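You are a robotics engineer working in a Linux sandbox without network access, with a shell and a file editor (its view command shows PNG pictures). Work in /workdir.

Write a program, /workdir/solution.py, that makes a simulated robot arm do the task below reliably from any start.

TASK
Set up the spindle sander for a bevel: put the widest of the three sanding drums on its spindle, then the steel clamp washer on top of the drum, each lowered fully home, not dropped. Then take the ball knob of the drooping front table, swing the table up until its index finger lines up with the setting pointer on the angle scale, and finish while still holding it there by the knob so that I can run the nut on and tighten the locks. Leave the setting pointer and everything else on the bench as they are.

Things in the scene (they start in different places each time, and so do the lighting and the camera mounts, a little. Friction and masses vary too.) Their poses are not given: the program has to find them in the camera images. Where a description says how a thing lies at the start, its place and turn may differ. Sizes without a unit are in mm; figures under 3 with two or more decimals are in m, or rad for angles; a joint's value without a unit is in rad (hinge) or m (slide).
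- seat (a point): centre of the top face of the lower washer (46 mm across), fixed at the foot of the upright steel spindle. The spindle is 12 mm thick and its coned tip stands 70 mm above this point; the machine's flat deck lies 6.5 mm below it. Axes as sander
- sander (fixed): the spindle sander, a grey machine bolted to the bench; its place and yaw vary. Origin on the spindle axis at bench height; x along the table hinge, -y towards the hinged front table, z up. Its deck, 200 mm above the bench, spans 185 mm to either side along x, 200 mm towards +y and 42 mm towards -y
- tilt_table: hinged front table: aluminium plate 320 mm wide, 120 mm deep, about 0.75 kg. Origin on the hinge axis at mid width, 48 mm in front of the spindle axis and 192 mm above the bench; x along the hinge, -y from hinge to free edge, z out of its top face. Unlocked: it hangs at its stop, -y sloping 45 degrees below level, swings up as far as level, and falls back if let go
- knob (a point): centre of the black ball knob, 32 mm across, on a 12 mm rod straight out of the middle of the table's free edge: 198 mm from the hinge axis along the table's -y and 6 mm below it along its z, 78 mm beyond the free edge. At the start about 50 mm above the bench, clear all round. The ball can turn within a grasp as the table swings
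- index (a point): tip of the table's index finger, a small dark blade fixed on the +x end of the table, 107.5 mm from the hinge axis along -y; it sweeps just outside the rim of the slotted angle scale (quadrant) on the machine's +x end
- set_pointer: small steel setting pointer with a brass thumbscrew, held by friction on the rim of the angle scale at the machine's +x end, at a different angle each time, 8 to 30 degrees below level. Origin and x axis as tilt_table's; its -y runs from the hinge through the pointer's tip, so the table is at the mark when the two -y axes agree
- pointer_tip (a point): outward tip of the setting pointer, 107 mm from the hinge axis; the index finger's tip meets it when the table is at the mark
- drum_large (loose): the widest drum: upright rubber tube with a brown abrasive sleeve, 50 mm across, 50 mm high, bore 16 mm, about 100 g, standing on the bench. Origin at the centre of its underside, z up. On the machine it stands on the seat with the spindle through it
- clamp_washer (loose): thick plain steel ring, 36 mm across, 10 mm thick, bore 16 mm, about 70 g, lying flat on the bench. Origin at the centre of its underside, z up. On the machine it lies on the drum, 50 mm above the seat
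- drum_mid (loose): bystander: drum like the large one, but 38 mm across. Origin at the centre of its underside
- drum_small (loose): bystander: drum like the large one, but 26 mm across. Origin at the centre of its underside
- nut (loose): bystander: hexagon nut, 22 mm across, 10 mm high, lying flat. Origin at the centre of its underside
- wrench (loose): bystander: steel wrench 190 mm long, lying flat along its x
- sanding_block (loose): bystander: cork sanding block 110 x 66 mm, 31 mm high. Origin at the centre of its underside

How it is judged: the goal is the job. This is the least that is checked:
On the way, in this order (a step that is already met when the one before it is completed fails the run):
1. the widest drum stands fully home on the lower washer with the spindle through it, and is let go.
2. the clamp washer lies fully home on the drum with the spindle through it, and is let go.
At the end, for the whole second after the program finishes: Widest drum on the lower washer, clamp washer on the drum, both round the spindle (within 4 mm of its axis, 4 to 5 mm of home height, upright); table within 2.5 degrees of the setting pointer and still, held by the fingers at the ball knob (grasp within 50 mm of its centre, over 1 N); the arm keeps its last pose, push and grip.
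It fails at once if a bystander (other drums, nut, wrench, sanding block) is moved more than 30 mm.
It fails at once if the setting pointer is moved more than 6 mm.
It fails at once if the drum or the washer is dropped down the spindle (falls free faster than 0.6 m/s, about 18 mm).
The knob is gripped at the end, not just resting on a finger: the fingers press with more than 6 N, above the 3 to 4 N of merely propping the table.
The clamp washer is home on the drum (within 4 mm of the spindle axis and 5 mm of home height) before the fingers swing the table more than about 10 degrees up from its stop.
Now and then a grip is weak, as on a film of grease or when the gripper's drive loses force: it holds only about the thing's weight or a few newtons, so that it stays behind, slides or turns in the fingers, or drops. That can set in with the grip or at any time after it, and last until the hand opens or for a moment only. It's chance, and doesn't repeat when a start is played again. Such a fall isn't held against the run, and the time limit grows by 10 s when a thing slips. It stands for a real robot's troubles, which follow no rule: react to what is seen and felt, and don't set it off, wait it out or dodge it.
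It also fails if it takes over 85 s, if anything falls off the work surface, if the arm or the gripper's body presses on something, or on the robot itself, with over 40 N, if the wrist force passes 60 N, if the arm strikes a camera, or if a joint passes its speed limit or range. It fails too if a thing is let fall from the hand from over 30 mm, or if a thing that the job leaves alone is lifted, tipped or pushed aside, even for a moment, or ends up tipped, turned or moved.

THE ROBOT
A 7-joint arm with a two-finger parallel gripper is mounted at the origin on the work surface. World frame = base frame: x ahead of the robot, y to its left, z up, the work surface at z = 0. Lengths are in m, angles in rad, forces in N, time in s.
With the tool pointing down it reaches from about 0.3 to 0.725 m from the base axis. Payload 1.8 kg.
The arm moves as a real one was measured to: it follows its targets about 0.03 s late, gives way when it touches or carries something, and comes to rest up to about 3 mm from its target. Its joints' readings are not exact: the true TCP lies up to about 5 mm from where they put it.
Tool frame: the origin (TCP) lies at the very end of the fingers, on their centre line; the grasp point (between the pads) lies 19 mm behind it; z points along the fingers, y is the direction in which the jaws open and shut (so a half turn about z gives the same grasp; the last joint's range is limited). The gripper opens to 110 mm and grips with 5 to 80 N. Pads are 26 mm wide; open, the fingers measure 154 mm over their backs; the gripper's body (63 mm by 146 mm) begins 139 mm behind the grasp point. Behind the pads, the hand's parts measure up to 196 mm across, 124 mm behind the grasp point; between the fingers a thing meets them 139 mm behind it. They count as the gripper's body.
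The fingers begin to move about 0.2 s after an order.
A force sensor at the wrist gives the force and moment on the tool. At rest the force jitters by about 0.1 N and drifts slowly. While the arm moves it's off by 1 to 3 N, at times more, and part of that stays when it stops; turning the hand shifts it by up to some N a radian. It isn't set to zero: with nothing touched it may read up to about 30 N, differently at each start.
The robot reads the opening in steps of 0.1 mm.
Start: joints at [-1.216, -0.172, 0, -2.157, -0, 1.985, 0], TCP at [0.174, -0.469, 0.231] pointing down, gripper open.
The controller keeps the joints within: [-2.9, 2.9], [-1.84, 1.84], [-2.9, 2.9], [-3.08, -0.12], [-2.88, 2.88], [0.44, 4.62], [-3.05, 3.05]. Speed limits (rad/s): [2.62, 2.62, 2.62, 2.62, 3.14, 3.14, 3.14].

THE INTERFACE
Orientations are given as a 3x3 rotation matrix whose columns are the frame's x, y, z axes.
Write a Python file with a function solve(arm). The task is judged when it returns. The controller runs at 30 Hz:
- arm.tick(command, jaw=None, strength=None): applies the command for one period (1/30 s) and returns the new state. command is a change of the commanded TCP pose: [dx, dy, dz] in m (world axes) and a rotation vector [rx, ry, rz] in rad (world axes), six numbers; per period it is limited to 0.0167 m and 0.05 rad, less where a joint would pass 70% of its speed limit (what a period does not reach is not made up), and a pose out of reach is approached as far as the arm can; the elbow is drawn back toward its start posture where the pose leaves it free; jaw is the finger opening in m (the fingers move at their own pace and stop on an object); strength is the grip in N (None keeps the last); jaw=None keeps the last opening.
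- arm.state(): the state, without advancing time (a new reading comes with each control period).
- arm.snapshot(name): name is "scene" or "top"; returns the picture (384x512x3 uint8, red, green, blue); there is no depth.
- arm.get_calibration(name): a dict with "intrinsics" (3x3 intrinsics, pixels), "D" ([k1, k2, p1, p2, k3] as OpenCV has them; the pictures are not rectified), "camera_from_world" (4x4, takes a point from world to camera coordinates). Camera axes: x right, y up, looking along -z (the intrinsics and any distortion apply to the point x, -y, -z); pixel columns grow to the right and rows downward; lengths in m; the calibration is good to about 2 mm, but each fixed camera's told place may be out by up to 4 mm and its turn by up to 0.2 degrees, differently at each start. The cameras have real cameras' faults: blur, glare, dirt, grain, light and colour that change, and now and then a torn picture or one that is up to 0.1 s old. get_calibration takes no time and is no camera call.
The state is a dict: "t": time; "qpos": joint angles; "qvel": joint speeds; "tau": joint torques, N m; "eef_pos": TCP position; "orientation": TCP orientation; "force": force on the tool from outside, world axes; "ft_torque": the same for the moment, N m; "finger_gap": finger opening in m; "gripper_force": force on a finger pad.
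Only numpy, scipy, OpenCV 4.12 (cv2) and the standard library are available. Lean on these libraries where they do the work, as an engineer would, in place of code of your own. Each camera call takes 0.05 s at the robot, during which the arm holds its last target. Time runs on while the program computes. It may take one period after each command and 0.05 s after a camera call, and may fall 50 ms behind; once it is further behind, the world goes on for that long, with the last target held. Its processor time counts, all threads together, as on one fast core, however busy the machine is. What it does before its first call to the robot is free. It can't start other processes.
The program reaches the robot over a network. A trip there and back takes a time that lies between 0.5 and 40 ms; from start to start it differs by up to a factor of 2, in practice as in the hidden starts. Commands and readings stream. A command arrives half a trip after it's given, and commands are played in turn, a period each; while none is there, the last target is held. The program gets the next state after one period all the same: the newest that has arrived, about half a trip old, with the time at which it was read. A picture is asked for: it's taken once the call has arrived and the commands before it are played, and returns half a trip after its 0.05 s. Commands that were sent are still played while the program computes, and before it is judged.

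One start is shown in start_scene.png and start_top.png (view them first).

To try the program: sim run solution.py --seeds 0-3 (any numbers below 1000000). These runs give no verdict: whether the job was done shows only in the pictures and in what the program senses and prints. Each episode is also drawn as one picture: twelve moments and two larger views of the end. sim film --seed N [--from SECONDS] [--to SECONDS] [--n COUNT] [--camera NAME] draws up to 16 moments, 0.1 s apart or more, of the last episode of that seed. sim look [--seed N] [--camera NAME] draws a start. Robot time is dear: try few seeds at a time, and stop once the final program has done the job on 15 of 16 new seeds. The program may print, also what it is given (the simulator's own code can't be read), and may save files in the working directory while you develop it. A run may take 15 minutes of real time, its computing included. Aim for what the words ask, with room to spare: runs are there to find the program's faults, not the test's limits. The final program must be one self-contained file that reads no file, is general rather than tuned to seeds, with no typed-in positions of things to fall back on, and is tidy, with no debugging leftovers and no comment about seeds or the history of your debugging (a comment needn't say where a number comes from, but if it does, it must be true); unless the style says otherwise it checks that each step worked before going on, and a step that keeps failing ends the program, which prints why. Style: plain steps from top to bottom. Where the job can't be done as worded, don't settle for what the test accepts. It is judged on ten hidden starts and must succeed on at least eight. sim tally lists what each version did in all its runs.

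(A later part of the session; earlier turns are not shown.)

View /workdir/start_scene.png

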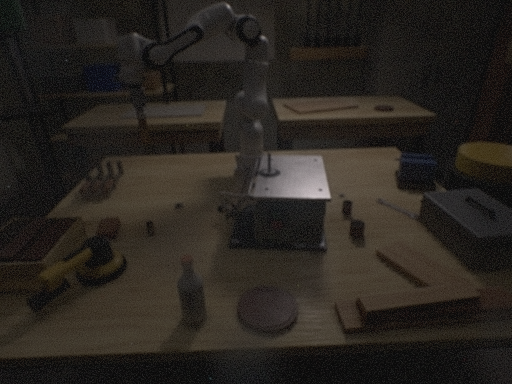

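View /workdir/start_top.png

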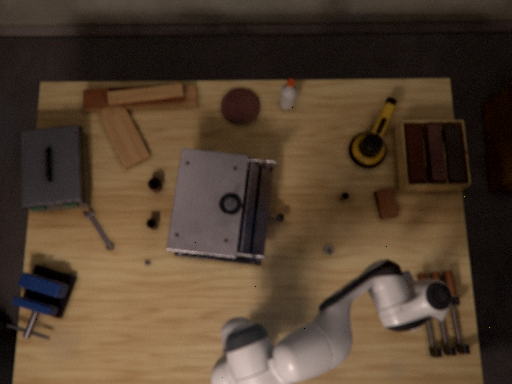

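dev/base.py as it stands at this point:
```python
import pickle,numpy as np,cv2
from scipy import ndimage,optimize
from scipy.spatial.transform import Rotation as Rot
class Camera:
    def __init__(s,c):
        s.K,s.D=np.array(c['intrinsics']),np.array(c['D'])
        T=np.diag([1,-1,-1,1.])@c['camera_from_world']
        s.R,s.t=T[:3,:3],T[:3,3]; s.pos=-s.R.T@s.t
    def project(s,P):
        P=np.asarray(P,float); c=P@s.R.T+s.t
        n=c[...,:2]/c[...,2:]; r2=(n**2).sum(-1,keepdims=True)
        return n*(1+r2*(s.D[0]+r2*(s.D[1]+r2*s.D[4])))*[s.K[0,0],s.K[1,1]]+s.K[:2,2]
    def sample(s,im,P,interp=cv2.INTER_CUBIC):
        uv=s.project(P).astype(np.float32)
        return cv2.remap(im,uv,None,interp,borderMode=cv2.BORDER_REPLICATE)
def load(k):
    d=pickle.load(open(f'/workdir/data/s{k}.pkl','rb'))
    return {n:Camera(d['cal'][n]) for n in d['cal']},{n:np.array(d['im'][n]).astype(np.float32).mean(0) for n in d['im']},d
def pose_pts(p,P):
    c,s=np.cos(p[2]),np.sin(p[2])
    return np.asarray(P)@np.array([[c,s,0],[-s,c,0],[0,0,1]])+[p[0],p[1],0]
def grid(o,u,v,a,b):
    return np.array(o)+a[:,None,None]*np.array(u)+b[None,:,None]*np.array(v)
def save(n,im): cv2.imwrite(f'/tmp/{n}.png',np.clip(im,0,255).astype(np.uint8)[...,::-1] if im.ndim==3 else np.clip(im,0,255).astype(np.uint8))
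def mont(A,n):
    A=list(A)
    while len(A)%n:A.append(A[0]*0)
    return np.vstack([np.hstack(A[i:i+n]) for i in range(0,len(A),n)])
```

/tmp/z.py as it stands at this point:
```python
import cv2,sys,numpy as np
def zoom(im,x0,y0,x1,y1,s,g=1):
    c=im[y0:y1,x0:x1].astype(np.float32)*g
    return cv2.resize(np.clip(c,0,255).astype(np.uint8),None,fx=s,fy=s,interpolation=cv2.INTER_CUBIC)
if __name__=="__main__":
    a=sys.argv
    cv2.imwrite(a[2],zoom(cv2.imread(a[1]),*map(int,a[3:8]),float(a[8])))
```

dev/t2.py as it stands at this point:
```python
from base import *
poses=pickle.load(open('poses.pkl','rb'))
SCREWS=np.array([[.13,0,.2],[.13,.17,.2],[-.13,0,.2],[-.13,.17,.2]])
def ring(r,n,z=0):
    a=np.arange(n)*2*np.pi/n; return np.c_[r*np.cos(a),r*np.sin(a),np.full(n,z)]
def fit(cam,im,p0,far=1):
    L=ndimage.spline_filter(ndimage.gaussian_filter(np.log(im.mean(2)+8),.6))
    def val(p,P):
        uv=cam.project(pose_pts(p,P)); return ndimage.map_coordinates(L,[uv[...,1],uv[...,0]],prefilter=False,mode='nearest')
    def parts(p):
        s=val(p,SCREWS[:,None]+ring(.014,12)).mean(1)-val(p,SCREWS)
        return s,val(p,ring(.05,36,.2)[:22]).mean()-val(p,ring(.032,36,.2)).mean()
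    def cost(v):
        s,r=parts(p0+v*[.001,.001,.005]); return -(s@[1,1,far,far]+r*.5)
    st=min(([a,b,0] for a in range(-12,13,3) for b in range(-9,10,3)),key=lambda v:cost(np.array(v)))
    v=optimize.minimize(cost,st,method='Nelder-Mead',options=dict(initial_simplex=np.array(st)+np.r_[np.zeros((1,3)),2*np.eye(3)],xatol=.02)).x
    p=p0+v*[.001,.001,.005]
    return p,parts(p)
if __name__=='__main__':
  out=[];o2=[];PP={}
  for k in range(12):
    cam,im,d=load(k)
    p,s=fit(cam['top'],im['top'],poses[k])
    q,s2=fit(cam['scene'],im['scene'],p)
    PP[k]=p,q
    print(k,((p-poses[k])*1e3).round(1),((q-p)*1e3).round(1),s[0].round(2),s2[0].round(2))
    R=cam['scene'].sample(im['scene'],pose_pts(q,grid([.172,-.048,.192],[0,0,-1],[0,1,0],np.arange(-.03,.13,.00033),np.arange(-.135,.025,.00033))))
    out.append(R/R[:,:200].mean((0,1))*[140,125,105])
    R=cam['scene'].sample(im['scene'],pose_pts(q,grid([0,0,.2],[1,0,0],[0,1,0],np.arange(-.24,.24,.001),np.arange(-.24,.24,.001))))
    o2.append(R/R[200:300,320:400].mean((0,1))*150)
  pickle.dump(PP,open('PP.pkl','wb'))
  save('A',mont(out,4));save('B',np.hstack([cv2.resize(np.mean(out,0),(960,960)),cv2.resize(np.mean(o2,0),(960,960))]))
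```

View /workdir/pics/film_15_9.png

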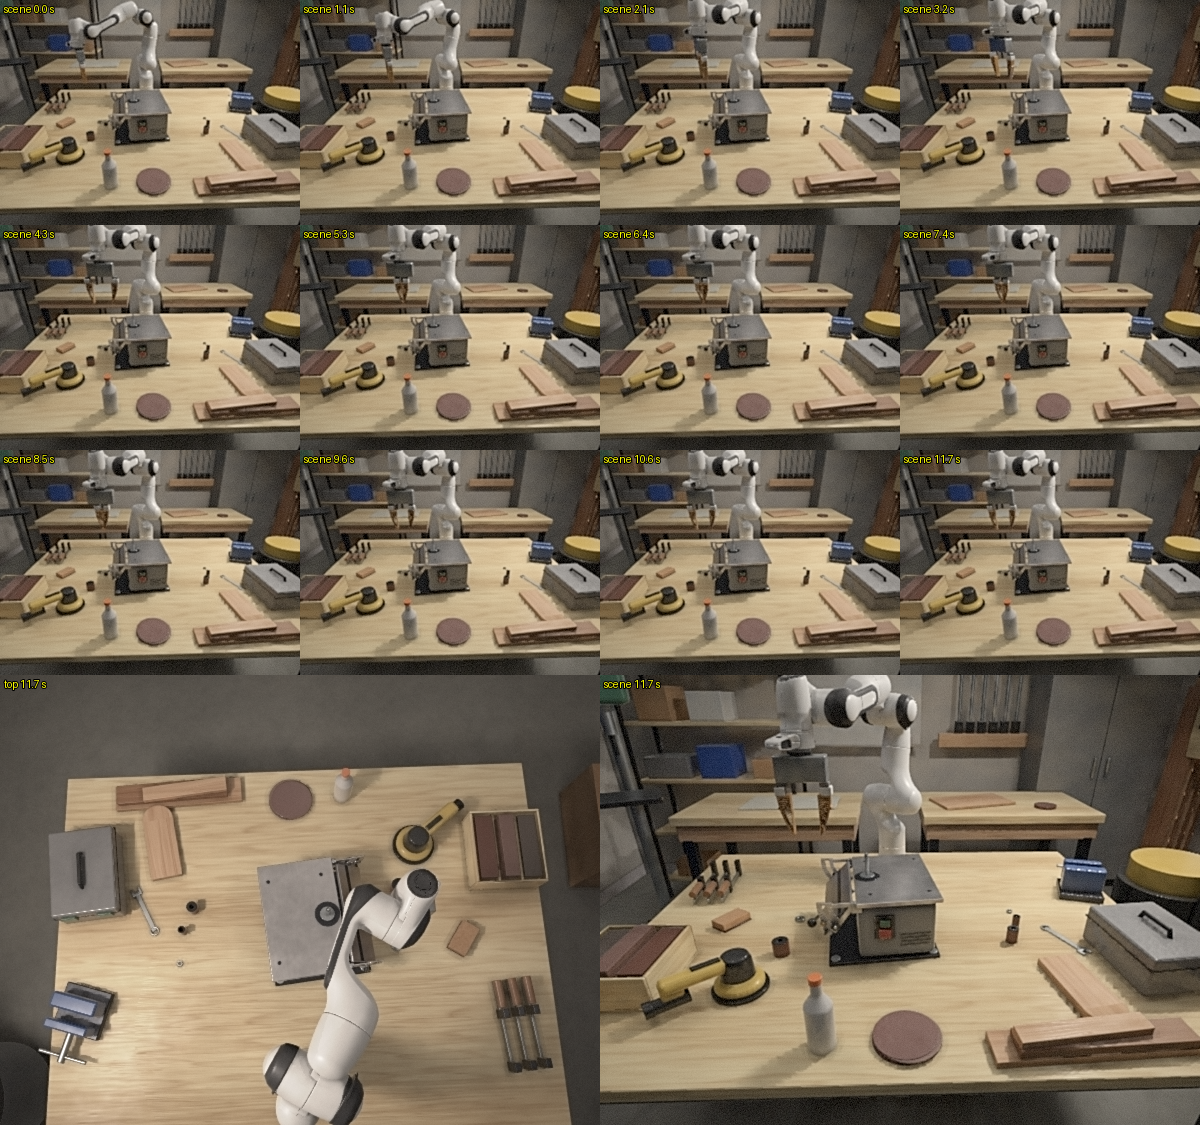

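```bash
cd /workdir/dev; cat > reg.py <<'E'
from base import *
import time
SCREWS=np.array([[.13,0,.2],[.13,.17,.2],[-.13,0,.2],[-.13,.17,.2]])
def ring(r,n,z=0):
    a=np.arange(n)*2*np.pi/n; return np.c_[r*np.cos(a),r*np.sin(a),np.full(n,z)]
def blur(a,s): return cv2.GaussianBlur(a,(0,0),s)
def coarse(cam,im):
    h=.003;xs=np.arange(.1,1.,h);ys=np.arange(-.45,.6,h)
    L=np.log(cam.sample(im.mean(2),grid([0,0,.2],[1,0,0],[0,1,0],xs,ys)).clip(0)+8)
    dots=np.clip(cv2.morphologyEx(blur(L,1),cv2.MORPH_BLACKHAT,np.ones((9,9))),0,None)
    r=np.hypot(*np.mgrid[-17:18,-17:18])*h
    rg=cv2.matchTemplate(np.pad(L,17,'edge'),blur(1-((r>.024)&(r<.04)).astype(np.float32),1),cv2.TM_CCOEFF_NORMED)
    d=np.exp(-(np.hypot(*np.mgrid[-6:7,-6:7])*h/.0055)**2/2).astype(np.float32)
    dt=cv2.matchTemplate(np.pad(L,6,'edge'),-d,cv2.TM_CCOEFF_NORMED).clip(0)
    m=75;best=(-9,)
    for yaw in np.radians(np.arange(-40,40.1,.75)):
        S=rg[m:-m,m:-m].copy()
        for i,j in np.round(pose_pts([0,0,yaw],SCREWS)[:,:2]/h).astype(int):
            S+=dt[m+i:len(xs)-m+i,m+j:len(ys)-m+j]
        _,s,_,l=cv2.minMaxLoc(S)
        if s>best[0]:best=(s,xs[l[1]+m],ys[l[0]+m],yaw)
    return best[0],np.array(best[1:])
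def fit(cam,im,p0,w,span,prior):
    L=ndimage.spline_filter(blur(np.log(im.mean(2)+8),.6))
    def val(p,P):
        uv=cam.project(pose_pts(p,P)); return ndimage.map_coordinates(L,[uv[...,1],uv[...,0]],prefilter=False,mode='nearest')
    def parts(p):
        s=val(p,SCREWS[:,None]+ring(.016,12)).mean(1)-val(p,SCREWS)
        return np.r_[s,val(p,ring(.05,36,.2)[:22]).mean()-val(p,ring(.032,36,.2)).mean()]
    def cost(v):
        return -parts(p0+v*[.001,.001,.005])@w+prior*v[2]**2
    st=min(([a,b,0] for a in range(-span,span+1,3) for b in range(-span,span+1,3)),key=lambda v:cost(np.array(v)))
    v=optimize.minimize(cost,st,method='Nelder-Mead',options=dict(initial_simplex=np.array(st)+np.r_[np.zeros((1,3)),2*np.eye(3)],xatol=.02)).x
    p=p0+v*[.001,.001,.005]
    return p,parts(p)
def register(cam,im):
    sc,p0=coarse(cam['top'],im['top'])
    p,s=fit(cam['top'],im['top'],p0,[1,1,1,1,.5],0,0)
    q,s2=fit(cam['scene'],im['scene'],p,[1,1,0,0.5,.2],21,.005)
    return p,q,(round(sc,2),((q-p)*1e3).round(1),s.round(2),s2.round(2))
if __name__=='__main__':
  import glob
  PP={}
  for k in range(len(glob.glob('../data/s*.pkl'))):
    cam,im,d=load(k);t=time.time()
    p,q,i=register(cam,im);PP[k]=p,q
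    print(k,round(time.time()-t,2),p.round(3),*i)
  pickle.dump(PP,open('PP.pkl','wb'))
E
python3 reg.py
cat > t3.py <<'E'
from base import *
import sys
PP=pickle.load(open('PP.pkl','rb'))
out=[]
for k in range(int(sys.argv[1]),int(sys.argv[2])):
    cam,im,d=load(k);p,q=PP[k]
    G=pose_pts(q,grid([.175,-.048,.192],[0,0,-1],[0,1,0],np.arange(-.02,.10,.0003),np.arange(-.135,-.045,.0003)))
    R=cam['scene'].sample(im['scene'],G,cv2.INTER_LANCZOS4)
    R=R/R[:,:40].mean((0,1))*[165,140,110]
    L=np.log(cv2.GaussianBlur(R,(0,0),4)+4)
    C=np.repeat(((L[...,0]-L[...,2])*300)[...,None],3,2)
    for I in (R,C):
      for a in range(0,46,5):
        for r in ([.107,.125] if a%10==0 else [.107]):
          cv2.circle(I,(int((.135-r*np.cos(np.radians(a)))/.0003),int((.02+r*np.sin(np.radians(a)))/.0003)),1,(0,255,0),-1)
    cv2.putText(R,str(k),(5,20),0,.7,(255,255,255),2)
    out.append(np.hstack([R,C]))
save('A',mont(out,3))
E
python3 t3.py 0 12
```

View /tmp/A.png

```text
0 0.2 [ 0.581  0.064 -0.195] 4.03 [-17.7  -0.3  -0.7] [0.33 0.4  0.36 0.2  0.32] [0.3  0.33 0.07 0.13 0.47]
1 0.15 [ 0.528 -0.07   0.073] 4.35 [  8.3 -10.7   1.4] [0.36 0.36 0.38 0.36 0.91] [0.24 0.29 0.12 0.11 0.35]
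2 0.19 [ 0.498 -0.086 -0.166] 4.61 [-3.6  3.7  2.9] [0.46 0.43 0.47 0.51 1.5 ] [0.25 0.23 0.09 0.08 0.44]
3 0.22 [ 0.484 -0.091  0.032] 4.42 [1.  2.8 0.5] [0.4  0.39 0.47 0.43 1.29] [0.23 0.21 0.03 0.1  0.48]
4 0.21 [ 0.57   0.127 -0.171] 4.51 [-12.2  -0.6   0. ] [0.44 0.39 0.49 0.44 1.28] [0.35 0.31 0.05 0.12 0.45]
5 0.18 [ 0.524  0.008 -0.089] 4.42 [-4.3 -3.1  1.1] [0.38 0.39 0.42 0.41 1.16] [0.29 0.27 0.04 0.12 0.5 ]
6 0.21 [ 0.528 -0.014 -0.051] 4.47 [ 0.7 -0.6  0.6] [0.48 0.42 0.46 0.49 1.3 ] [0.35 0.33 0.26 0.18 0.58]
7 0.23 [ 0.506  0.027 -0.109] 4.34 [-10.8   4.9  -0.9] [0.39 0.35 0.47 0.43 1.1 ] [0.21 0.16 0.09 0.07 0.3 ]
8 0.22 [0.464 0.015 0.114] 4.57 [ 9.9  2.3 -0. ] [0.45 0.46 0.49 0.62 1.56] [0.24 0.19 0.08 0.11 0.38]
9 0.12 [ 0.49  -0.083  0.109] 4.49 [-7.1 -0.4  2.4] [0.4  0.38 0.42 0.38 1.05] [0.21 0.18 0.07 0.09 0.4 ]
10 0.19 [ 0.57  -0.006 -0.142] 4.42 [1.5 2.3 0.3] [0.39 0.38 0.41 0.41 1.09] [ 0.32  0.39 -0.01  0.19  0.49]
11 0.15 [ 0.507 -0.034 -0.186] 4.4 [ 2.  -2.7 -0.4] [0.19 0.18 0.22 0.3  0.62] [0.29 0.29 0.14 0.12 0.35]
```

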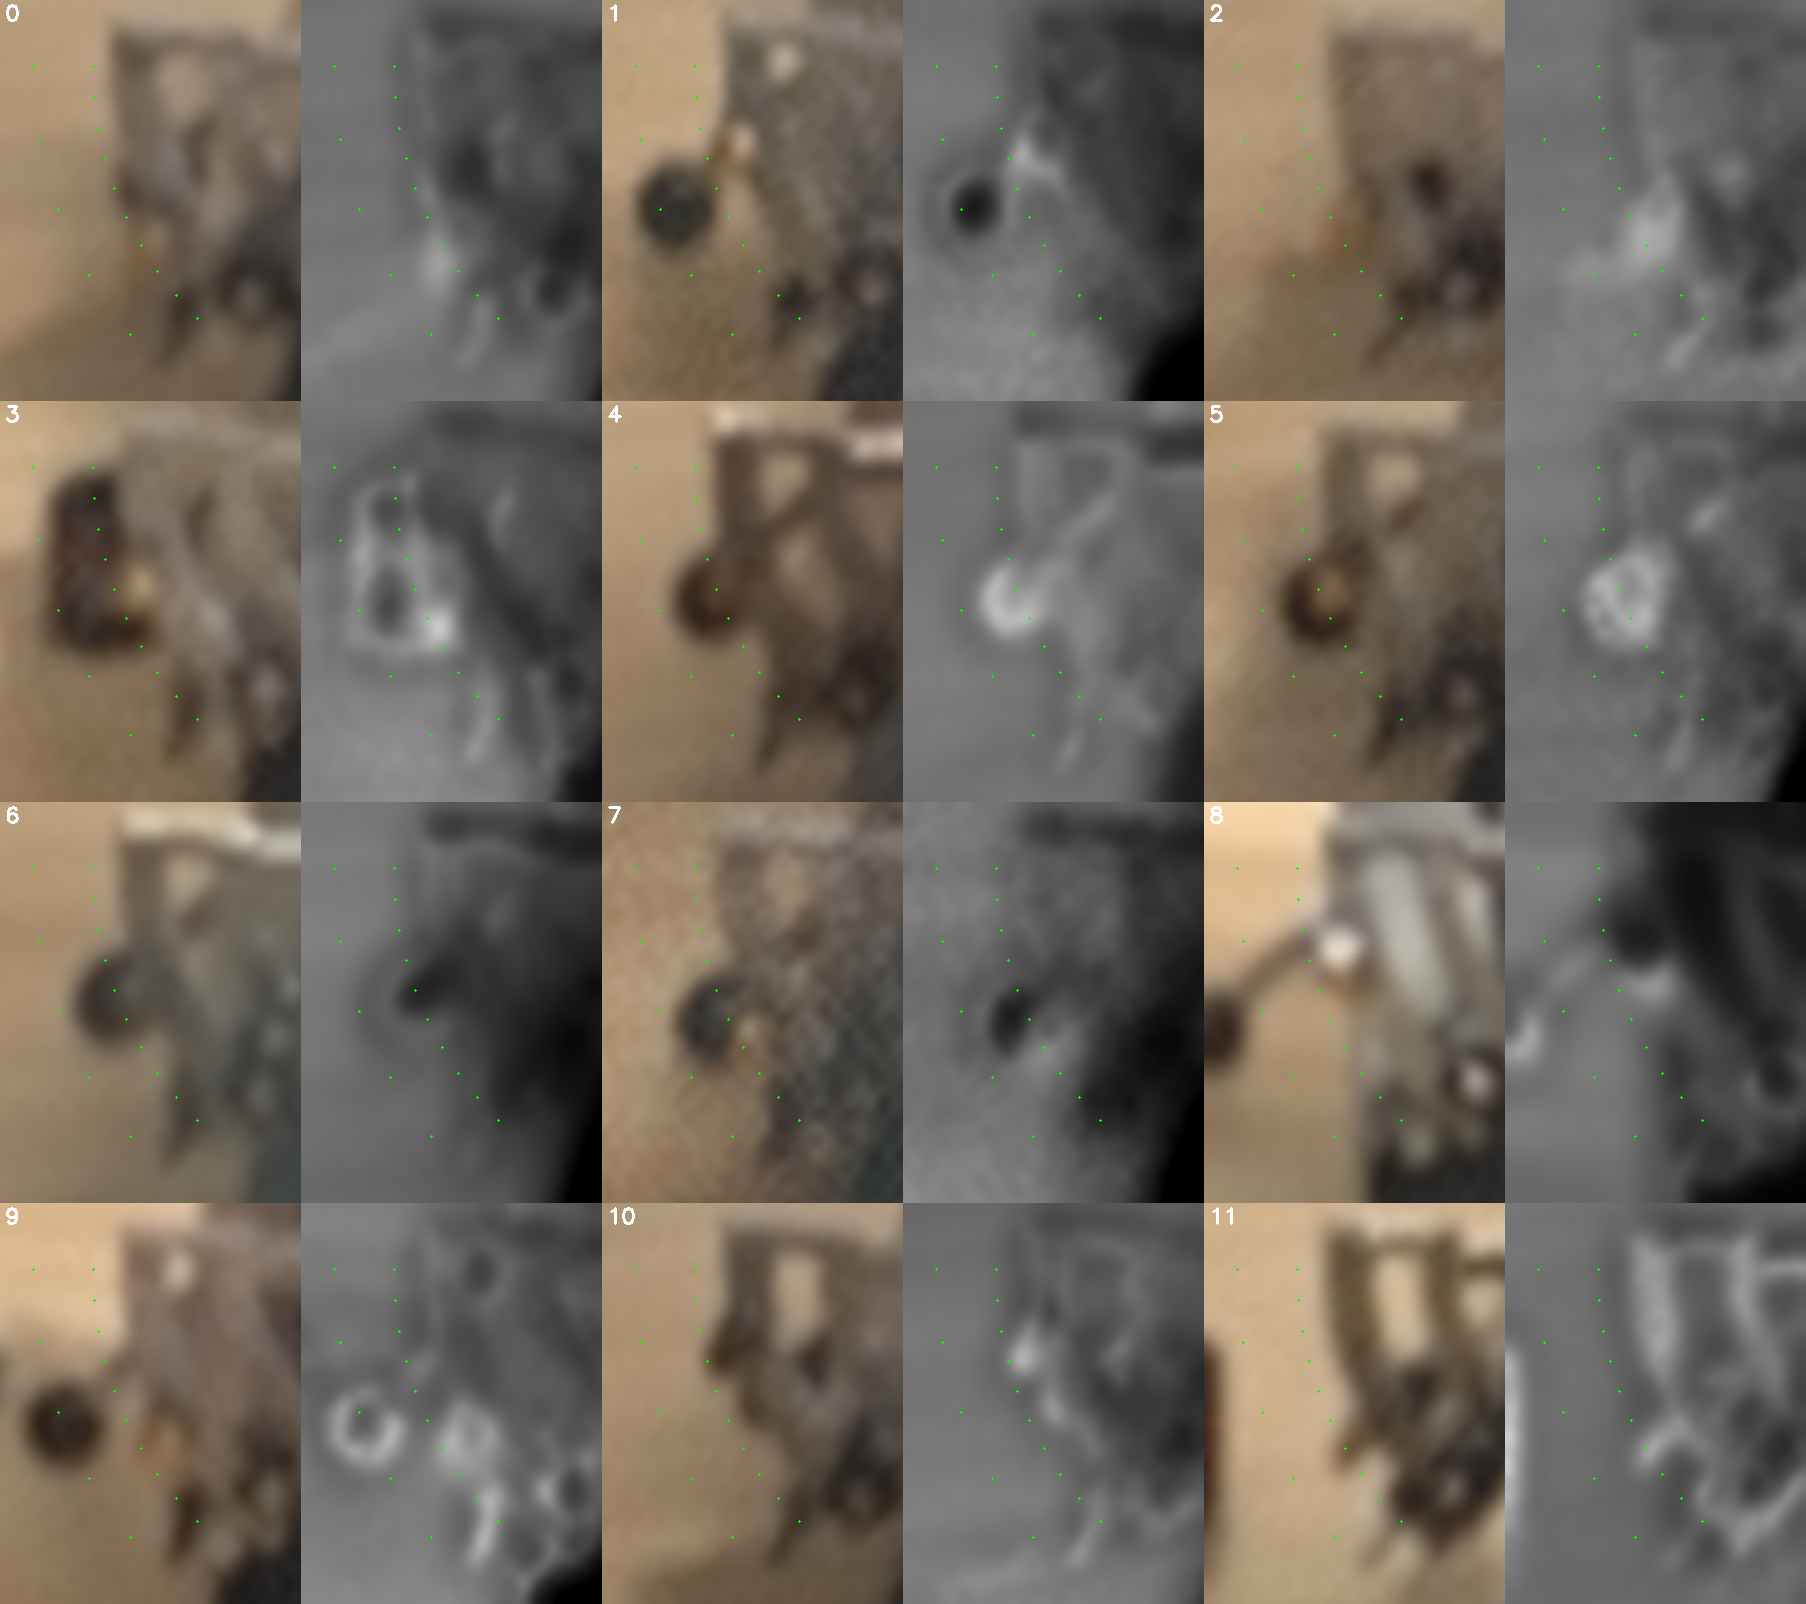

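```bash
cd /workdir/dev; cat > t4.py <<'E'
from reg import *
import sys
PP=pickle.load(open('PP.pkl','rb'))
out=[]
for k in range(int(sys.argv[1]),int(sys.argv[2])):
    cam,im,d=load(k);p,q=PP[k]
    G=grid([0,0,.01],[-1,0,0],[0,-1,0],np.arange(-.72,-.28,.002),np.arange(-.6,.6,.002))
    R=cam['top'].sample(im['top'],G).clip(0)
    L=np.log(R+10)
    c=L[...,2]-L[...,0]
    bg=ndimage.median_filter(c[::4,::4],11); bg=cv2.resize(bg,c.shape[::-1])
    out.append(np.hstack([R/np.median(R)*130,np.repeat((80+(c-bg)*300)[...,None],3,2)]))
save('A',mont(out,1)[:,:])
E
python3 t4.py 4 12
python3 - <<'E'
import numpy as np
def fk(q):
    a=[0,0,0,.0825,-.0825,0,.088];d=[.333,0,.316,0,.384,0,0];al=[0,-1,1,1,-1,1,1]
    T=np.eye(4)
    for i in range(7):
        ca,sa=np.cos(al[i]*np.pi/2),np.sin(al[i]*np.pi/2);c,s=np.cos(q[i]),np.sin(q[i])
        T=T@np.array([[c,-s,0,a[i]],[s*ca,c*ca,-sa,-d[i]*sa],[s*sa,c*sa,ca,d[i]*ca],[0,0,0,1]])
    return T[:3,3]+.107*T[:3,2]
print(fk([-1.216, -0.172, 0, -2.157, -0, 1.985, 0]))
E
cd ..; python3 /tmp/z.py pics/film_15_9.png /tmp/b.png 730 680 900 850 5 1.3
```

View /tmp/A.png

View /tmp/b.png

```text
[ 0.17367508 -0.46879219  0.47243589]
```

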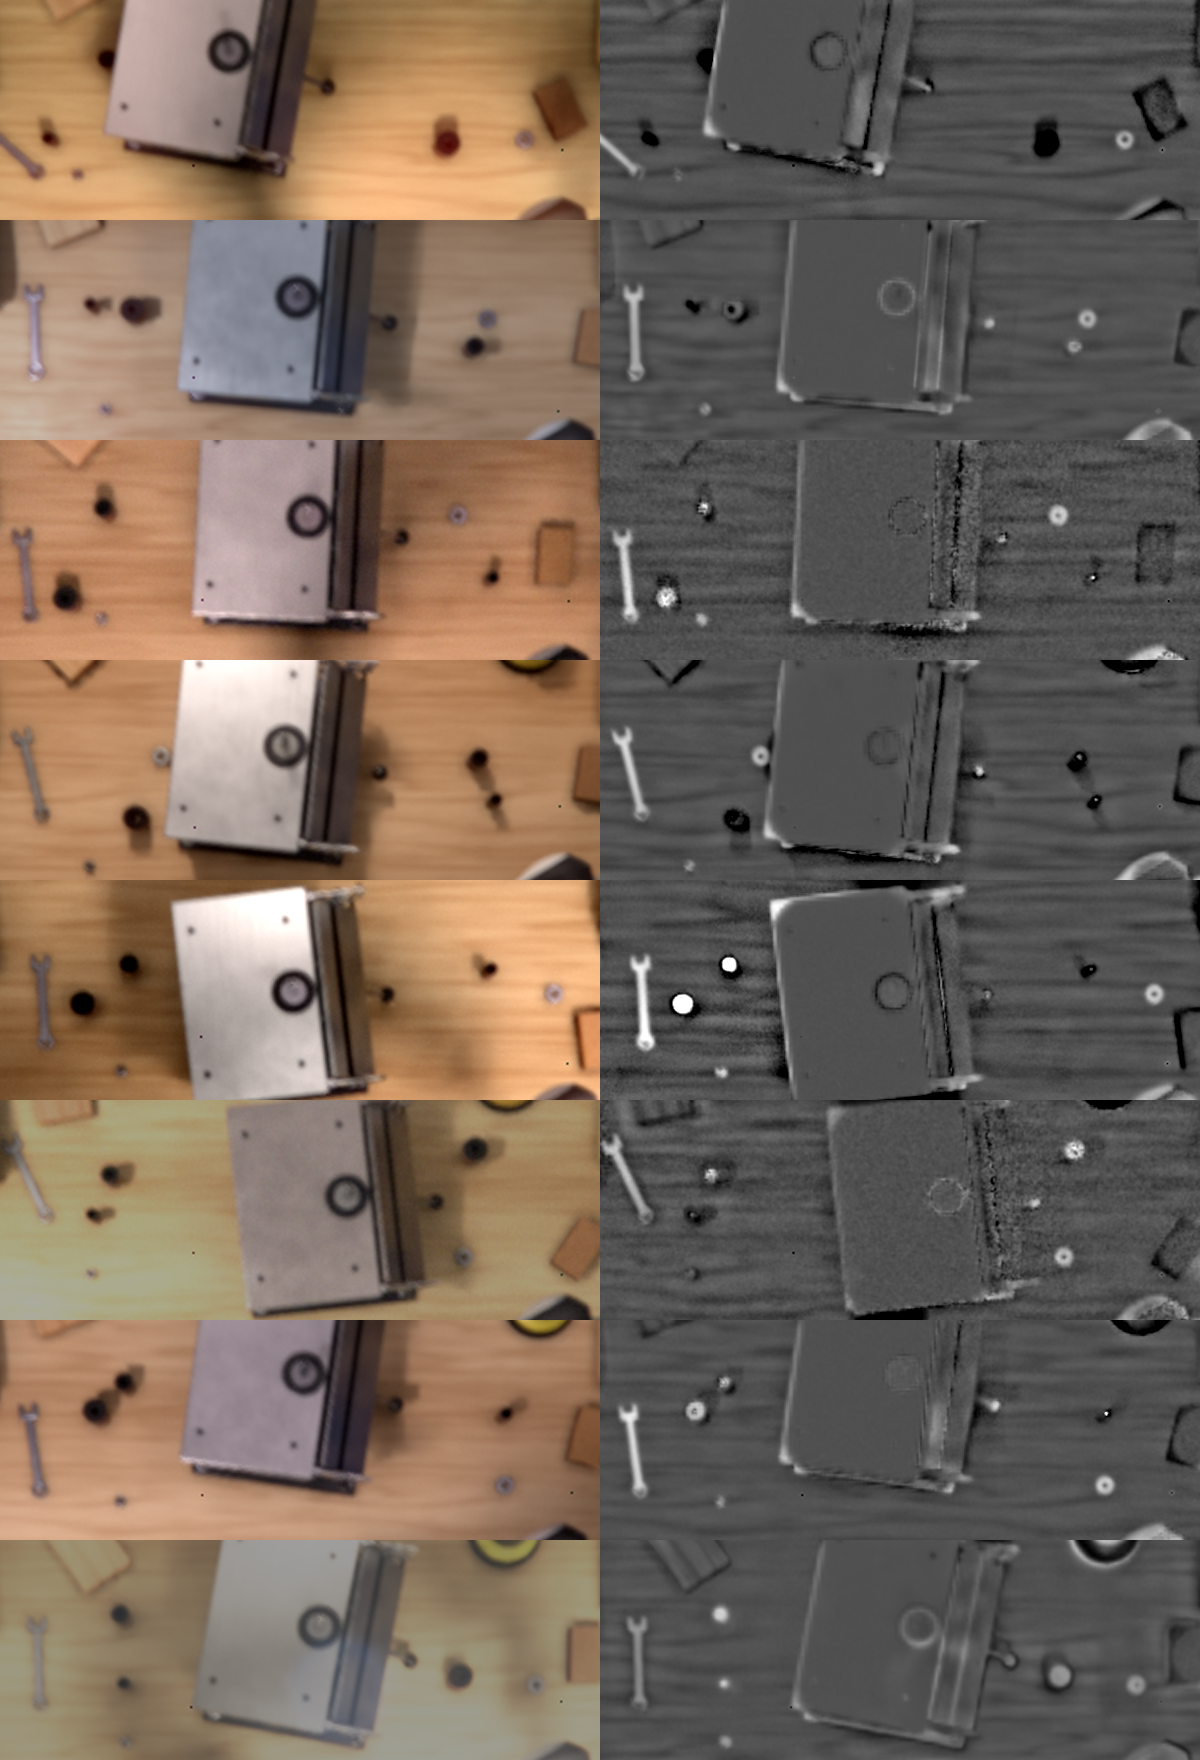

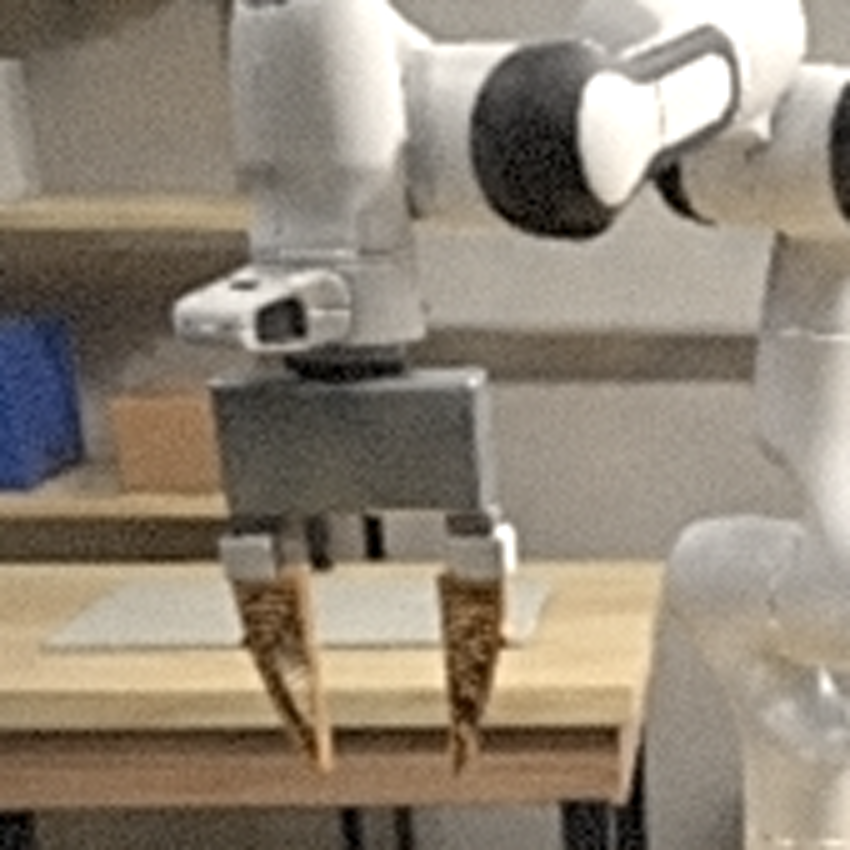

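```bash
cd /workdir/dev; cat > parts.py <<'E'
from reg import *
from scipy import special
STEP=.002
XS,YS=np.arange(.15,.80,STEP),np.arange(-.66,.66,STEP)
def knob_at(a):
    return np.array([0,-.048-.198*np.cos(a)-.006*np.sin(a)*-1,.192-.198*np.sin(a)-.006*np.cos(a)])
def bench_view(cam,im,p,z):
    G=grid([0,0,z],[1,0,0],[0,1,0],XS,YS)
    hid=np.zeros(im.shape[:2],np.float32)
    box=lambda x,y,z:np.array(np.meshgrid(x,y,z)).reshape(3,-1).T
    for P in (box([-.19,.19],[-.05,.205],[.19,.2]),box([-.185,.185],[-.15,-.04],[.19,.2]),box([-.17,.17],[-.14,.19],[0,.11]),knob_at(np.pi/4)+ring(.021,12)):
        cv2.fillConvexPoly(hid,cv2.convexHull(np.round(cam.project(pose_pts(p,P))*16).astype(np.int32)),1,cv2.LINE_8,4)
    return cam.sample(im,G).clip(0),G[...,:2],cam.sample(hid,G,cv2.INTER_LINEAR)<.1
def peaks(S,n,th):
    i=np.argwhere((S==ndimage.maximum_filter(S,15))&(S>th)); return i[np.argsort(-S[tuple(i.T)])][:n]
def fill(A,seen):
    w=seen.astype(np.float32); return np.where(seen,A,blur(A*w,10)/(blur(w,10)+1e-6)).astype(np.float32)
def soft(d,s): return special.ndtr(-d/s)
def stadium(P,v):
    t=np.clip(P@v/(v@v+1e-12),0,1); return np.linalg.norm(P-t[:,None]*v,axis=1)
def drums(cam,im,p):
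    V,G,seen=bench_view(cam,im,p,.05)
    L=fill(np.log(V.mean(2)+10),seen)
    dark=cv2.morphologyEx(blur(L,2),cv2.MORPH_BLACKHAT,cv2.getStructuringElement(cv2.MORPH_ELLIPSE,(37,37)))
    reach=np.hypot(G[...,0],G[...,1]); out=[]
    for i,j in peaks(blur(dark,3)*seen*(reach<.75)*(reach>.28),8,.15):
        c0=G[i,j]; m=seen&(np.linalg.norm(G-c0,axis=2)<.05); m[::2]=False;m[:,::2]=False
        P,C=(G[m]-c0)*1e3,V[m]
        foot=(cam.pos[:2]-c0)*50/cam.pos[2]
        def model(v):
            Q=P-v[:2]; top=soft(np.linalg.norm(Q,axis=1)-v[2],v[3]); body=soft(stadium(Q,foot)-v[2],v[3])
            sh=soft(stadium(Q-foot,v[4:6])-v[2],v[3]+1)*(1-body)
            A=np.c_[1-body,top,body-top,sh,P*(1-body)[:,None]]
            k=np.linalg.lstsq(A,C,rcond=None)[0]; return k,(A@k-C).ravel()/C.mean()
        w=dark[m]; cen=(P*w[:,None]).sum(0)/w.sum()
        f=optimize.least_squares(lambda v:model(v)[1],[0,0,18,4,*(cen/np.linalg.norm(cen)*15)],bounds=([-25,-25,6,2,-90,-90],[25,25,40,8,90,90]),max_nfev=25,xtol=1e-3,x_scale=[1,1,1,1,5,5])
        k,r=model(f.x); con=1-k[1].sum()/k[0].sum()
        out.append((c0+f.x[:2]/1e3,2*f.x[2],con,r.std()/con,f.x[3]))
    return out
def washers(cam,im,p):
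    V,G,seen=bench_view(cam,im,p,.008)
    L=np.log(V+10); C=fill(L[...,2]-L[...,0],seen)
    r=np.hypot(*np.mgrid[-16:17,-16:17])*STEP*1e3
    T=(soft(r-18,3.5)-soft(r-7,3.5)).astype(np.float32)
    S=cv2.matchTemplate(np.pad(C,16,'edge'),T,cv2.TM_CCOEFF_NORMED)
    reach=np.hypot(G[...,0],G[...,1]); out=[]
    for i,j in peaks(S*seen*(reach<.75)*(reach>.28),5,.5):
        c0=G[i,j]; m=seen&(np.linalg.norm(G-c0,axis=2)<.034)
        P,c=(G[m]-c0)*1e3,C[m]
        def model(v):
            d=np.linalg.norm(P-v[:2],axis=1); A=np.c_[np.ones(len(P)),soft(d-v[2],v[3]),soft(d-8,v[3]),P]
            k=np.linalg.lstsq(A,c,rcond=None)[0]; return k,A@k-c
        f=optimize.least_squares(lambda v:model(v)[1],[0,0,18,3.5],bounds=([-10,-10,9,2],[10,10,30,7]),xtol=1e-3)
        k,r=model(f.x); lum=V[m].mean(1); d=np.linalg.norm(P,axis=1)
        out.append((c0+f.x[:2]/1e3,2*f.x[2],S[i,j],k[1],k[2]/k[1],r.std()/k[1],lum[d<15].mean()/lum[d>25].mean()))
    return out
if __name__=='__main__':
  import sys
  PP=pickle.load(open('PP.pkl','rb'))
  for k in range(int(sys.argv[1]),int(sys.argv[2])):
    cam,im,d=load(k);p,q=PP[k]
    for f in (drums,washers):
      t=time.time();o=f(cam['top'],im['top'],p);print(k,f.__name__,round(time.time()-t,2))
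      for x in o: print('   ',x[0].round(3),pose_pts([0,0,-p[2]],[*(x[0]-p[:2]),0])[:2].round(3),np.round(x[1:],2))
E
OMP_NUM_THREADS=1 python3 parts.py 0 12
```

```text
0 drums 0.52
    [ 0.44  -0.442] [-0.04  -0.524] [47.7   0.93  0.08  6.56]
    [ 0.524 -0.363] [ 0.027 -0.43 ] [31.47  1.01  0.04  6.56]
    [ 0.292 -0.547] [-0.166 -0.656] [41.02  0.84  0.31  7.71]
    [ 0.265 -0.455] [-0.209 -0.571] [27.16  0.63  0.33  8.  ]
    [ 0.24  -0.414] [-0.242 -0.535] [34.48  0.67  0.42  8.  ]
    [0.239 0.65 ] [-0.449  0.508] [39.12  0.32  0.44  8.  ]
    [ 0.232 -0.402] [-0.252 -0.525] [33.85  0.67  0.41  8.  ]
    [ 0.183 -0.322] [-0.316 -0.456] [50.2   0.26  1.11  8.  ]
0 washers 0.21
    [0.355 0.384] [-0.284  0.27 ] [ 3.338e+01  9.700e-01  5.000e-01 -7.500e-01  3.000e-02  9.700e-01]
    [ 0.448 -0.45 ] [-0.031 -0.531] [ 3.652e+01  8.800e-01  3.900e-01 -2.000e-02  1.000e-01  1.300e-01]
    [0.335 0.468] [-0.32   0.348] [4.527e+01 6.200e-01 4.000e-02 9.000e-02 2.700e-01 1.040e+00]
    [0.154 0.611] [-0.525  0.454] [32.23  0.61  0.08 -0.69  0.15  1.07]
    [0.494 0.493] [-0.168  0.403] [49.85  0.6   0.21  1.85  0.38  0.87]
1 drums 0.66
    [0.584 0.43 ] [0.093 0.495] [43.23  0.84  0.11  8.  ]
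    [0.495 0.362] [-0.001  0.433] [44.15  0.81  0.06  5.26]
    [ 0.404 -0.394] [-0.147 -0.314] [17.81  1.23  0.03  7.19]
    [ 0.287 -0.546] [-0.275 -0.457] [45.67  0.76  0.29  8.  ]
    [0.256 0.655] [-0.218  0.742] [47.94  0.64  0.11  8.  ]
    [ 0.186 -0.67 ] [-0.385 -0.574] [51.45  0.89  0.09  8.  ]
    [ 0.245 -0.416] [-0.308 -0.324] [43.35  0.53  0.51  8.  ]
    [ 0.181 -0.317] [-0.364 -0.221] [43.92  0.38  0.78  8.  ]
1 washers 0.2
    [ 0.479 -0.346] [-0.069 -0.272] [ 3.099e+01  9.600e-01  7.700e-01 -8.200e-01  2.000e-02  8.600e-01]
    [0.493 0.563] [0.012 0.633] [33.76  0.58  0.25  0.89  0.37  0.84]
    [ 0.259 -0.124] [-0.272 -0.034] [ 4.051e+01  5.700e-01  4.000e-02 -8.000e-02  2.700e-01  1.020e+00]
    [0.257 0.624] [-0.22   0.712] [4.267e+01 5.700e-01 4.000e-02 7.000e-02 3.200e-01 1.060e+00]
    [ 0.198 -0.512] [-0.361 -0.417] [4.927e+01 5.600e-01 3.000e-02 8.000e-02 2.600e-01 1.070e+00]
2 drums 0.56
    [0.478 0.331] [-0.088  0.408] [31.03  1.04  0.05  5.48]
    [ 0.294 -0.558] [-0.124 -0.499] [42.29  0.94  0.29  8.  ]
    [ 0.571 -0.354] [ 0.117 -0.252] [50.83  0.99  0.11  6.14]
    [ 0.475 -0.432] [ 0.035 -0.345] [25.36  1.11  0.08  7.51]
    [ 0.266 -0.469] [-0.166 -0.416] [30.4   0.65  0.4   4.12]
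    [0.238 0.662] [-0.38   0.695] [33.88 -0.21 -1.5   8.  ]
    [ 0.243 -0.432] [-0.194 -0.383] [29.24  0.83  0.4   8.  ]
    [ 0.184 -0.345] [-0.267 -0.307] [16.25  0.63  0.19  2.85]
2 washers 0.14
    [0.588 0.276] [0.029 0.372] [29.22  0.96  0.8  -0.94  0.03  0.86]
    [ 0.581 -0.363] [ 0.128 -0.26 ] [34.71  0.74  0.61  0.25  0.15  0.04]
    [0.375 0.503] [-0.219  0.561] [38.1   0.61  0.33  0.11  0.32  1.13]
    [0.31  0.475] [-0.277  0.522] [18.    0.59  1.23 -0.78  0.02  0.91]
    [0.439 0.266] [-0.116  0.338] [49.64  0.57  0.06  0.28  0.3   1.1 ]
3 drums 0.56
    [ 0.414 -0.286] [-0.076 -0.193] [44.68  0.98  0.09  5.52]
    [ 0.529 -0.437] [ 0.034 -0.347] [25.28  1.1   0.08  8.  ]
    [0.433 0.37 ] [-0.037  0.462] [31.49  0.85  0.05  4.95]
    [ 0.286 -0.553] [-0.213 -0.456] [45.32  0.8   0.26  8.  ]
    [0.19  0.635] [-0.27   0.735] [19.73 -1.18 -0.14  8.  ]
    [ 0.259 -0.471] [-0.237 -0.373] [32.69  0.57  0.44  3.67]
    [ 0.24  -0.438] [-0.255 -0.339] [28.96  0.68  0.42  8.  ]
    [ 0.26  -0.658] [-0.242 -0.56 ] [27.28  0.62  0.1   5.41]
3 washers 0.2
    [0.483 0.473] [0.017 0.564] [35.84  0.96  0.53 -0.62  0.04  1.19]
    [ 0.419 -0.292] [-0.072 -0.199] [36.65  0.76  0.56  0.2   0.13  0.06]
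    [0.474 0.544] [0.01  0.635] [50.12  0.66  0.37  0.72  0.28  1.25]
    [0.34  0.546] [-0.124  0.641] [50.51  0.63  0.16  2.17  0.43  0.9 ]
    [0.602 0.144] [0.125 0.231] [43.88  0.61  0.08 -0.16  0.18  1.05]
4 drums 0.66
    [0.251 0.663] [-0.405  0.474] [67.41  0.79  0.12  8.  ]
    [ 0.429 -0.289] [-0.067 -0.434] [45.76  0.77  0.05  4.85]
    [0.44  0.492] [-0.19   0.338] [26.37  0.97  0.08  8.  ]
    [0.594 0.378] [-0.018  0.251] [36.13  0.96  0.05  5.76]
    [ 0.294 -0.539] [-0.158 -0.703] [48.19  0.66  0.22  8.  ]
    [ 0.183 -0.66 ] [-0.247 -0.841] [36.46  0.65  0.14  8.  ]
    [ 0.249 -0.578] [-0.196 -0.749] [41.87  0.45  0.31  8.  ]
    [ 0.146 -0.265] [-0.35  -0.458] [30.12  0.39  0.06  4.29]
4 washers 0.23
    [ 0.442 -0.449] [-0.028 -0.589] [29.16  0.94  0.63 -1.01  0.04  0.77]
    [ 0.164 -0.523] [-0.289 -0.709] [5.721e+01 6.500e-01 5.000e-02 7.900e-01 1.600e-01 1.020e+00]
    [ 0.233 -0.493] [-0.226 -0.668] [53.99  0.64  0.06  2.13  0.19  1.05]
    [0.311 0.022] [-0.237 -0.147] [44.49  0.59  0.06  0.12  0.32  1.06]
    [ 0.309 -0.034] [-0.229 -0.203] [4.453e+01 5.800e-01 4.000e-02 5.000e-02 3.400e-01 1.050e+00]
5 drums 0.52
    [ 0.462 -0.341] [-0.031 -0.354] [31.31  0.9   0.08  5.44]
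    [0.536 0.329] [-0.017  0.321] [43.85  0.78  0.12  5.42]
    [ 0.289 -0.554] [-0.184 -0.58 ] [43.2   0.76  0.29  8.  ]
    [0.545 0.412] [-0.015  0.404] [16.87  1.06  0.03  6.87]
    [ 0.259 -0.463] [-0.222 -0.493] [28.09  0.57  0.32  5.82]
    [0.225 0.647] [-0.354  0.61 ] [40.53  0.42  0.29  8.  ]
    [ 0.238 -0.428] [-0.246 -0.46 ] [32.6   0.61  0.43  8.  ]
    [0.163 0.657] [-0.417  0.614] [23.41  0.3   0.19  8.  ]
5 washers 0.2
    [ 0.524 -0.374] [ 0.033 -0.381] [ 2.741e+01  9.400e-01  7.100e-01 -9.000e-01  2.000e-02  7.100e-01]
    [0.21 0.6 ] [-0.365  0.561] [56.8   0.71  0.07  1.25  0.22  1.06]
    [0.637 0.26 ] [0.091 0.261] [5.203e+01 6.800e-01 3.000e-02 1.200e-01 1.400e-01 1.020e+00]
    [0.43 0.53] [-0.14   0.511] [49.36  0.65  0.19  1.46  0.38  1.  ]
    [ 0.469 -0.348] [-0.024 -0.359] [ 1.80e+01  6.30e-01  1.72e+00 -9.10e-01  1.00e-02  2.80e-01]
6 drums 0.39
    [0.401 0.46 ] [-0.151  0.468] [44.76  0.91  0.07  5.35]
    [0.577 0.383] [0.029 0.4  ] [38.65  0.98  0.1   8.  ]
    [ 0.278 -0.545] [-0.223 -0.543] [48.43  0.86  0.27  8.  ]
    [ 0.146 -0.297] [-0.367 -0.301] [26.67  0.94  0.07  5.24]
    [0.259 0.678] [-0.304  0.678] [7.376e+01 2.370e+00 7.000e-02 8.000e+00]
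    [ 0.44  -0.378] [-0.069 -0.367] [18.56  1.08  0.03  5.89]
    [0.192 0.656] [-0.369  0.652] [17.78  0.8   0.17  6.43]
    [ 0.216 -0.391] [-0.292 -0.392] [26.42  0.94  0.17  7.48]
6 washers 0.21
    [ 0.571 -0.316] [ 0.058 -0.3  ] [34.1   0.95  0.55 -0.59  0.04  0.92]
    [0.406 0.469] [-0.146  0.476] [37.82  0.83  0.45  0.26  0.15  0.17]
    [ 0.214 -0.502] [-0.288 -0.503] [5.276e+01 6.400e-01 5.000e-02 1.520e+00 1.500e-01 1.030e+00]
    [0.382 0.541] [-0.174  0.548] [44.34  0.64  0.25  1.56  0.37  0.75]
    [ 0.281 -0.102] [-0.242 -0.1  ] [25.59  0.58  0.16 -1.    0.11  1.04]
7 drums 0.67
    [ 0.517 -0.351] [ 0.052 -0.375] [32.    0.99  0.04  5.67]
    [0.4   0.324] [-0.138  0.284] [45.06  0.91  0.05  4.81]
    [0.192 0.656] [-0.381  0.591] [20.54  1.41  0.13  8.  ]
    [ 0.427 -0.376] [-0.035 -0.409] [38.65  0.73  0.19  8.  ]
    [0.255 0.676] [-0.321  0.617] [64.05 -1.67 -0.1   8.  ]
    [ 0.298 -0.549] [-0.145 -0.595] [43.24  0.83  0.26  7.71]
    [ 0.277 -0.474] [-0.174 -0.523] [32.16  0.62  0.42  3.51]
    [ 0.244 -0.417] [-0.212 -0.47 ] [27.64  0.79  0.36  8.  ]
7 washers 0.21
    [0.529 0.279] [-0.005  0.253] [ 2.975e+01  8.400e-01  7.400e-01 -9.300e-01  2.000e-02  8.700e-01]
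    [ 0.683 -0.172] [ 0.198 -0.179] [5.214e+01 5.900e-01 5.000e-02 6.400e-01 1.900e-01 1.050e+00]
    [0.427 0.521] [-0.133  0.483] [49.92  0.59  0.14  2.56  0.52  0.73]
    [ 0.379 -0.168] [-0.105 -0.208] [4.617e+01 5.700e-01 4.000e-02 3.400e-01 3.100e-01 1.070e+00]
    [0.184 0.484] [-0.37   0.419] [4.262e+01 5.600e-01 3.000e-02 6.000e-02 3.500e-01 1.030e+00]
8 drums 0.56
    [0.468 0.428] [0.051 0.41 ] [47.55  1.03  0.08  4.46]
    [0.545 0.337] [0.117 0.311] [37.15  1.05  0.08  5.67]
    [ 0.145 -0.309] [-0.354 -0.285] [29.99  0.93  0.07  5.52]
    [ 0.535 -0.372] [ 0.027 -0.392] [19.37  1.13  0.04  6.2 ]
    [ 0.282 -0.559] [-0.246 -0.549] [48.01  0.68  0.25  8.  ]
    [0.199 0.653] [-0.191  0.664] [26.03  1.01  0.18  8.  ]
    [0.253 0.674] [-0.135  0.679] [74.06  1.89  0.12  8.  ]
    [ 0.236 -0.397] [-0.273 -0.383] [7.812e+01 7.000e-02 3.870e+00 4.090e+00]
8 washers 0.27
    [ 0.493 -0.508] [-0.031 -0.523] [ 3.013e+01  9.600e-01  8.200e-01 -9.100e-01  2.000e-02  8.600e-01]
    [0.473 0.435] [0.057 0.417] [39.01  0.87  0.86 -0.04  0.11  0.  ]
    [0.41  0.511] [0.003 0.5  ] [50.13  0.72  0.5   0.96  0.27  1.  ]
    [0.545 0.519] [0.138 0.492] [39.24  0.61  0.32  0.77  0.41  0.89]
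    [ 0.383 -0.176] [-0.102 -0.18 ] [5.337e+01 6.100e-01 5.000e-02 7.700e-01 1.700e-01 1.060e+00]
9 drums 0.6
    [ 0.61  -0.342] [ 0.091 -0.271] [47.98  0.78  0.11  5.89]
    [0.564 0.372] [0.123 0.445] [32.28  0.86  0.06  5.62]
    [ 0.297 -0.545] [-0.242 -0.438] [41.04  0.8   0.28  8.  ]
    [0.486 0.408] [0.05  0.489] [18.34  0.95  0.03  4.84]
    [ 0.254 -0.428] [-0.272 -0.317] [33.12  0.63  0.42  8.  ]
    [ 0.162 -0.275] [-0.346 -0.155] [20.92  0.58  0.15  4.09]
    [ 0.186 -0.317] [-0.328 -0.199] [35.26  0.56  0.42  8.  ]
    [0.184 0.657] [-0.224  0.768] [23.64  0.3   0.26  8.  ]
9 washers 0.21
    [ 0.407 -0.327] [-0.108 -0.234] [ 2.72e+01  9.50e-01  9.70e-01 -9.80e-01  2.00e-02  8.20e-01]
    [ 0.621 -0.348] [ 0.101 -0.278] [37.22  0.84  0.45 -0.19  0.13  0.26]
    [0.353 0.35 ] [-0.089  0.445] [48.3   0.56  0.07  0.19  0.32  1.02]
    [0.359 0.288] [-0.09   0.383] [49.58  0.56  0.07  0.11  0.25  1.02]
    [ 0.479 -0.36 ] [-0.041 -0.274] [48.76  0.56  0.06  0.35  0.3   1.04]
10 drums 0.47
    [0.584 0.339] [-0.034  0.343] [45.87  0.82  0.17  8.  ]
    [0.533 0.403] [-0.094  0.4  ] [43.07  0.9   0.06  5.75]
    [0.265 0.649] [-0.394  0.605] [39.75  0.8   0.14  8.  ]
    [ 0.278 -0.546] [-0.212 -0.576] [46.54  0.84  0.3   8.  ]
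    [ 0.527 -0.405] [ 0.015 -0.401] [21.77  1.11  0.07  8.  ]
    [ 0.178 -0.685] [-0.291 -0.728] [7.851e+01 9.800e-01 6.000e-02 8.000e+00]
    [ 0.251 -0.449] [-0.253 -0.484] [27.23  0.66  0.29  8.  ]
    [ 0.239 -0.428] [-0.267 -0.465] [39.72  0.53  0.54  8.  ]
10 washers 0.18
    [ 0.391 -0.409] [-0.12  -0.425] [ 2.932e+01  9.600e-01  8.100e-01 -8.700e-01  2.000e-02  8.200e-01]
    [0.54 0.41] [-0.089  0.407] [36.54  0.93  0.45 -0.42  0.09  0.2 ]
    [0.392 0.523] [-0.251  0.499] [41.46  0.6   0.18  2.    0.43  0.77]
    [0.357 0.026] [-0.215  0.001] [4.908e+01 5.900e-01 4.000e-02 3.100e-01 2.500e-01 1.080e+00]
    [0.528 0.542] [-0.119  0.536] [36.45  0.58  0.32  0.81  0.37  0.94]
11 drums 0.5
    [0.565 0.353] [-0.015  0.391] [32.62  0.65  0.05  7.33]
    [ 0.443 -0.314] [-0.01  -0.286] [44.91  0.54  0.05  4.39]
    [0.247 0.68 ] [-0.387  0.654] [74.77 -0.6  -0.12  8.  ]
    [0.186 0.654] [-0.442  0.616] [16.59  0.18  0.44  5.04]
    [ 0.288 -0.547] [-0.12  -0.545] [39.1   0.43  0.22  8.  ]
    [0.428 0.347] [-0.148  0.359] [17.02  0.75  0.04  8.  ]
    [ 0.263 -0.635] [-0.128 -0.636] [31.94  0.28  0.18  8.  ]
    [ 0.25  -0.433] [-0.179 -0.44 ] [33.    0.2   0.51  8.  ]
11 washers 0.15
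    [ 0.431 -0.472] [ 0.007 -0.444] [33.48  0.92  0.29 -0.39  0.04  0.92]
    [ 0.45  -0.319] [-0.004 -0.29 ] [ 4.199e+01  9.000e-01  3.000e-01 -2.000e-02  6.000e-02  5.900e-01]
    [0.573 0.36 ] [-0.008  0.399] [ 2.199e+01  7.800e-01  1.130e+00 -6.600e-01  1.000e-02  5.000e-01]
    [ 0.19 -0.52] [-0.221 -0.536] [36.    0.68  0.     nan   nan  1.  ]
    [ 0.55  -0.506] [ 0.13  -0.456] [48.55  0.59  0.05  0.25  0.24  1.06]
/workdir/dev/parts.py:55: RuntimeWarning: invalid value encountered in scalar divide
  out.append((c0+f.x[:2]/1e3,2*f.x[2],S[i,j],k[1],k[2]/k[1],r.std()/k[1],lum[d<15].mean()/lum[d>25].mean()))
```

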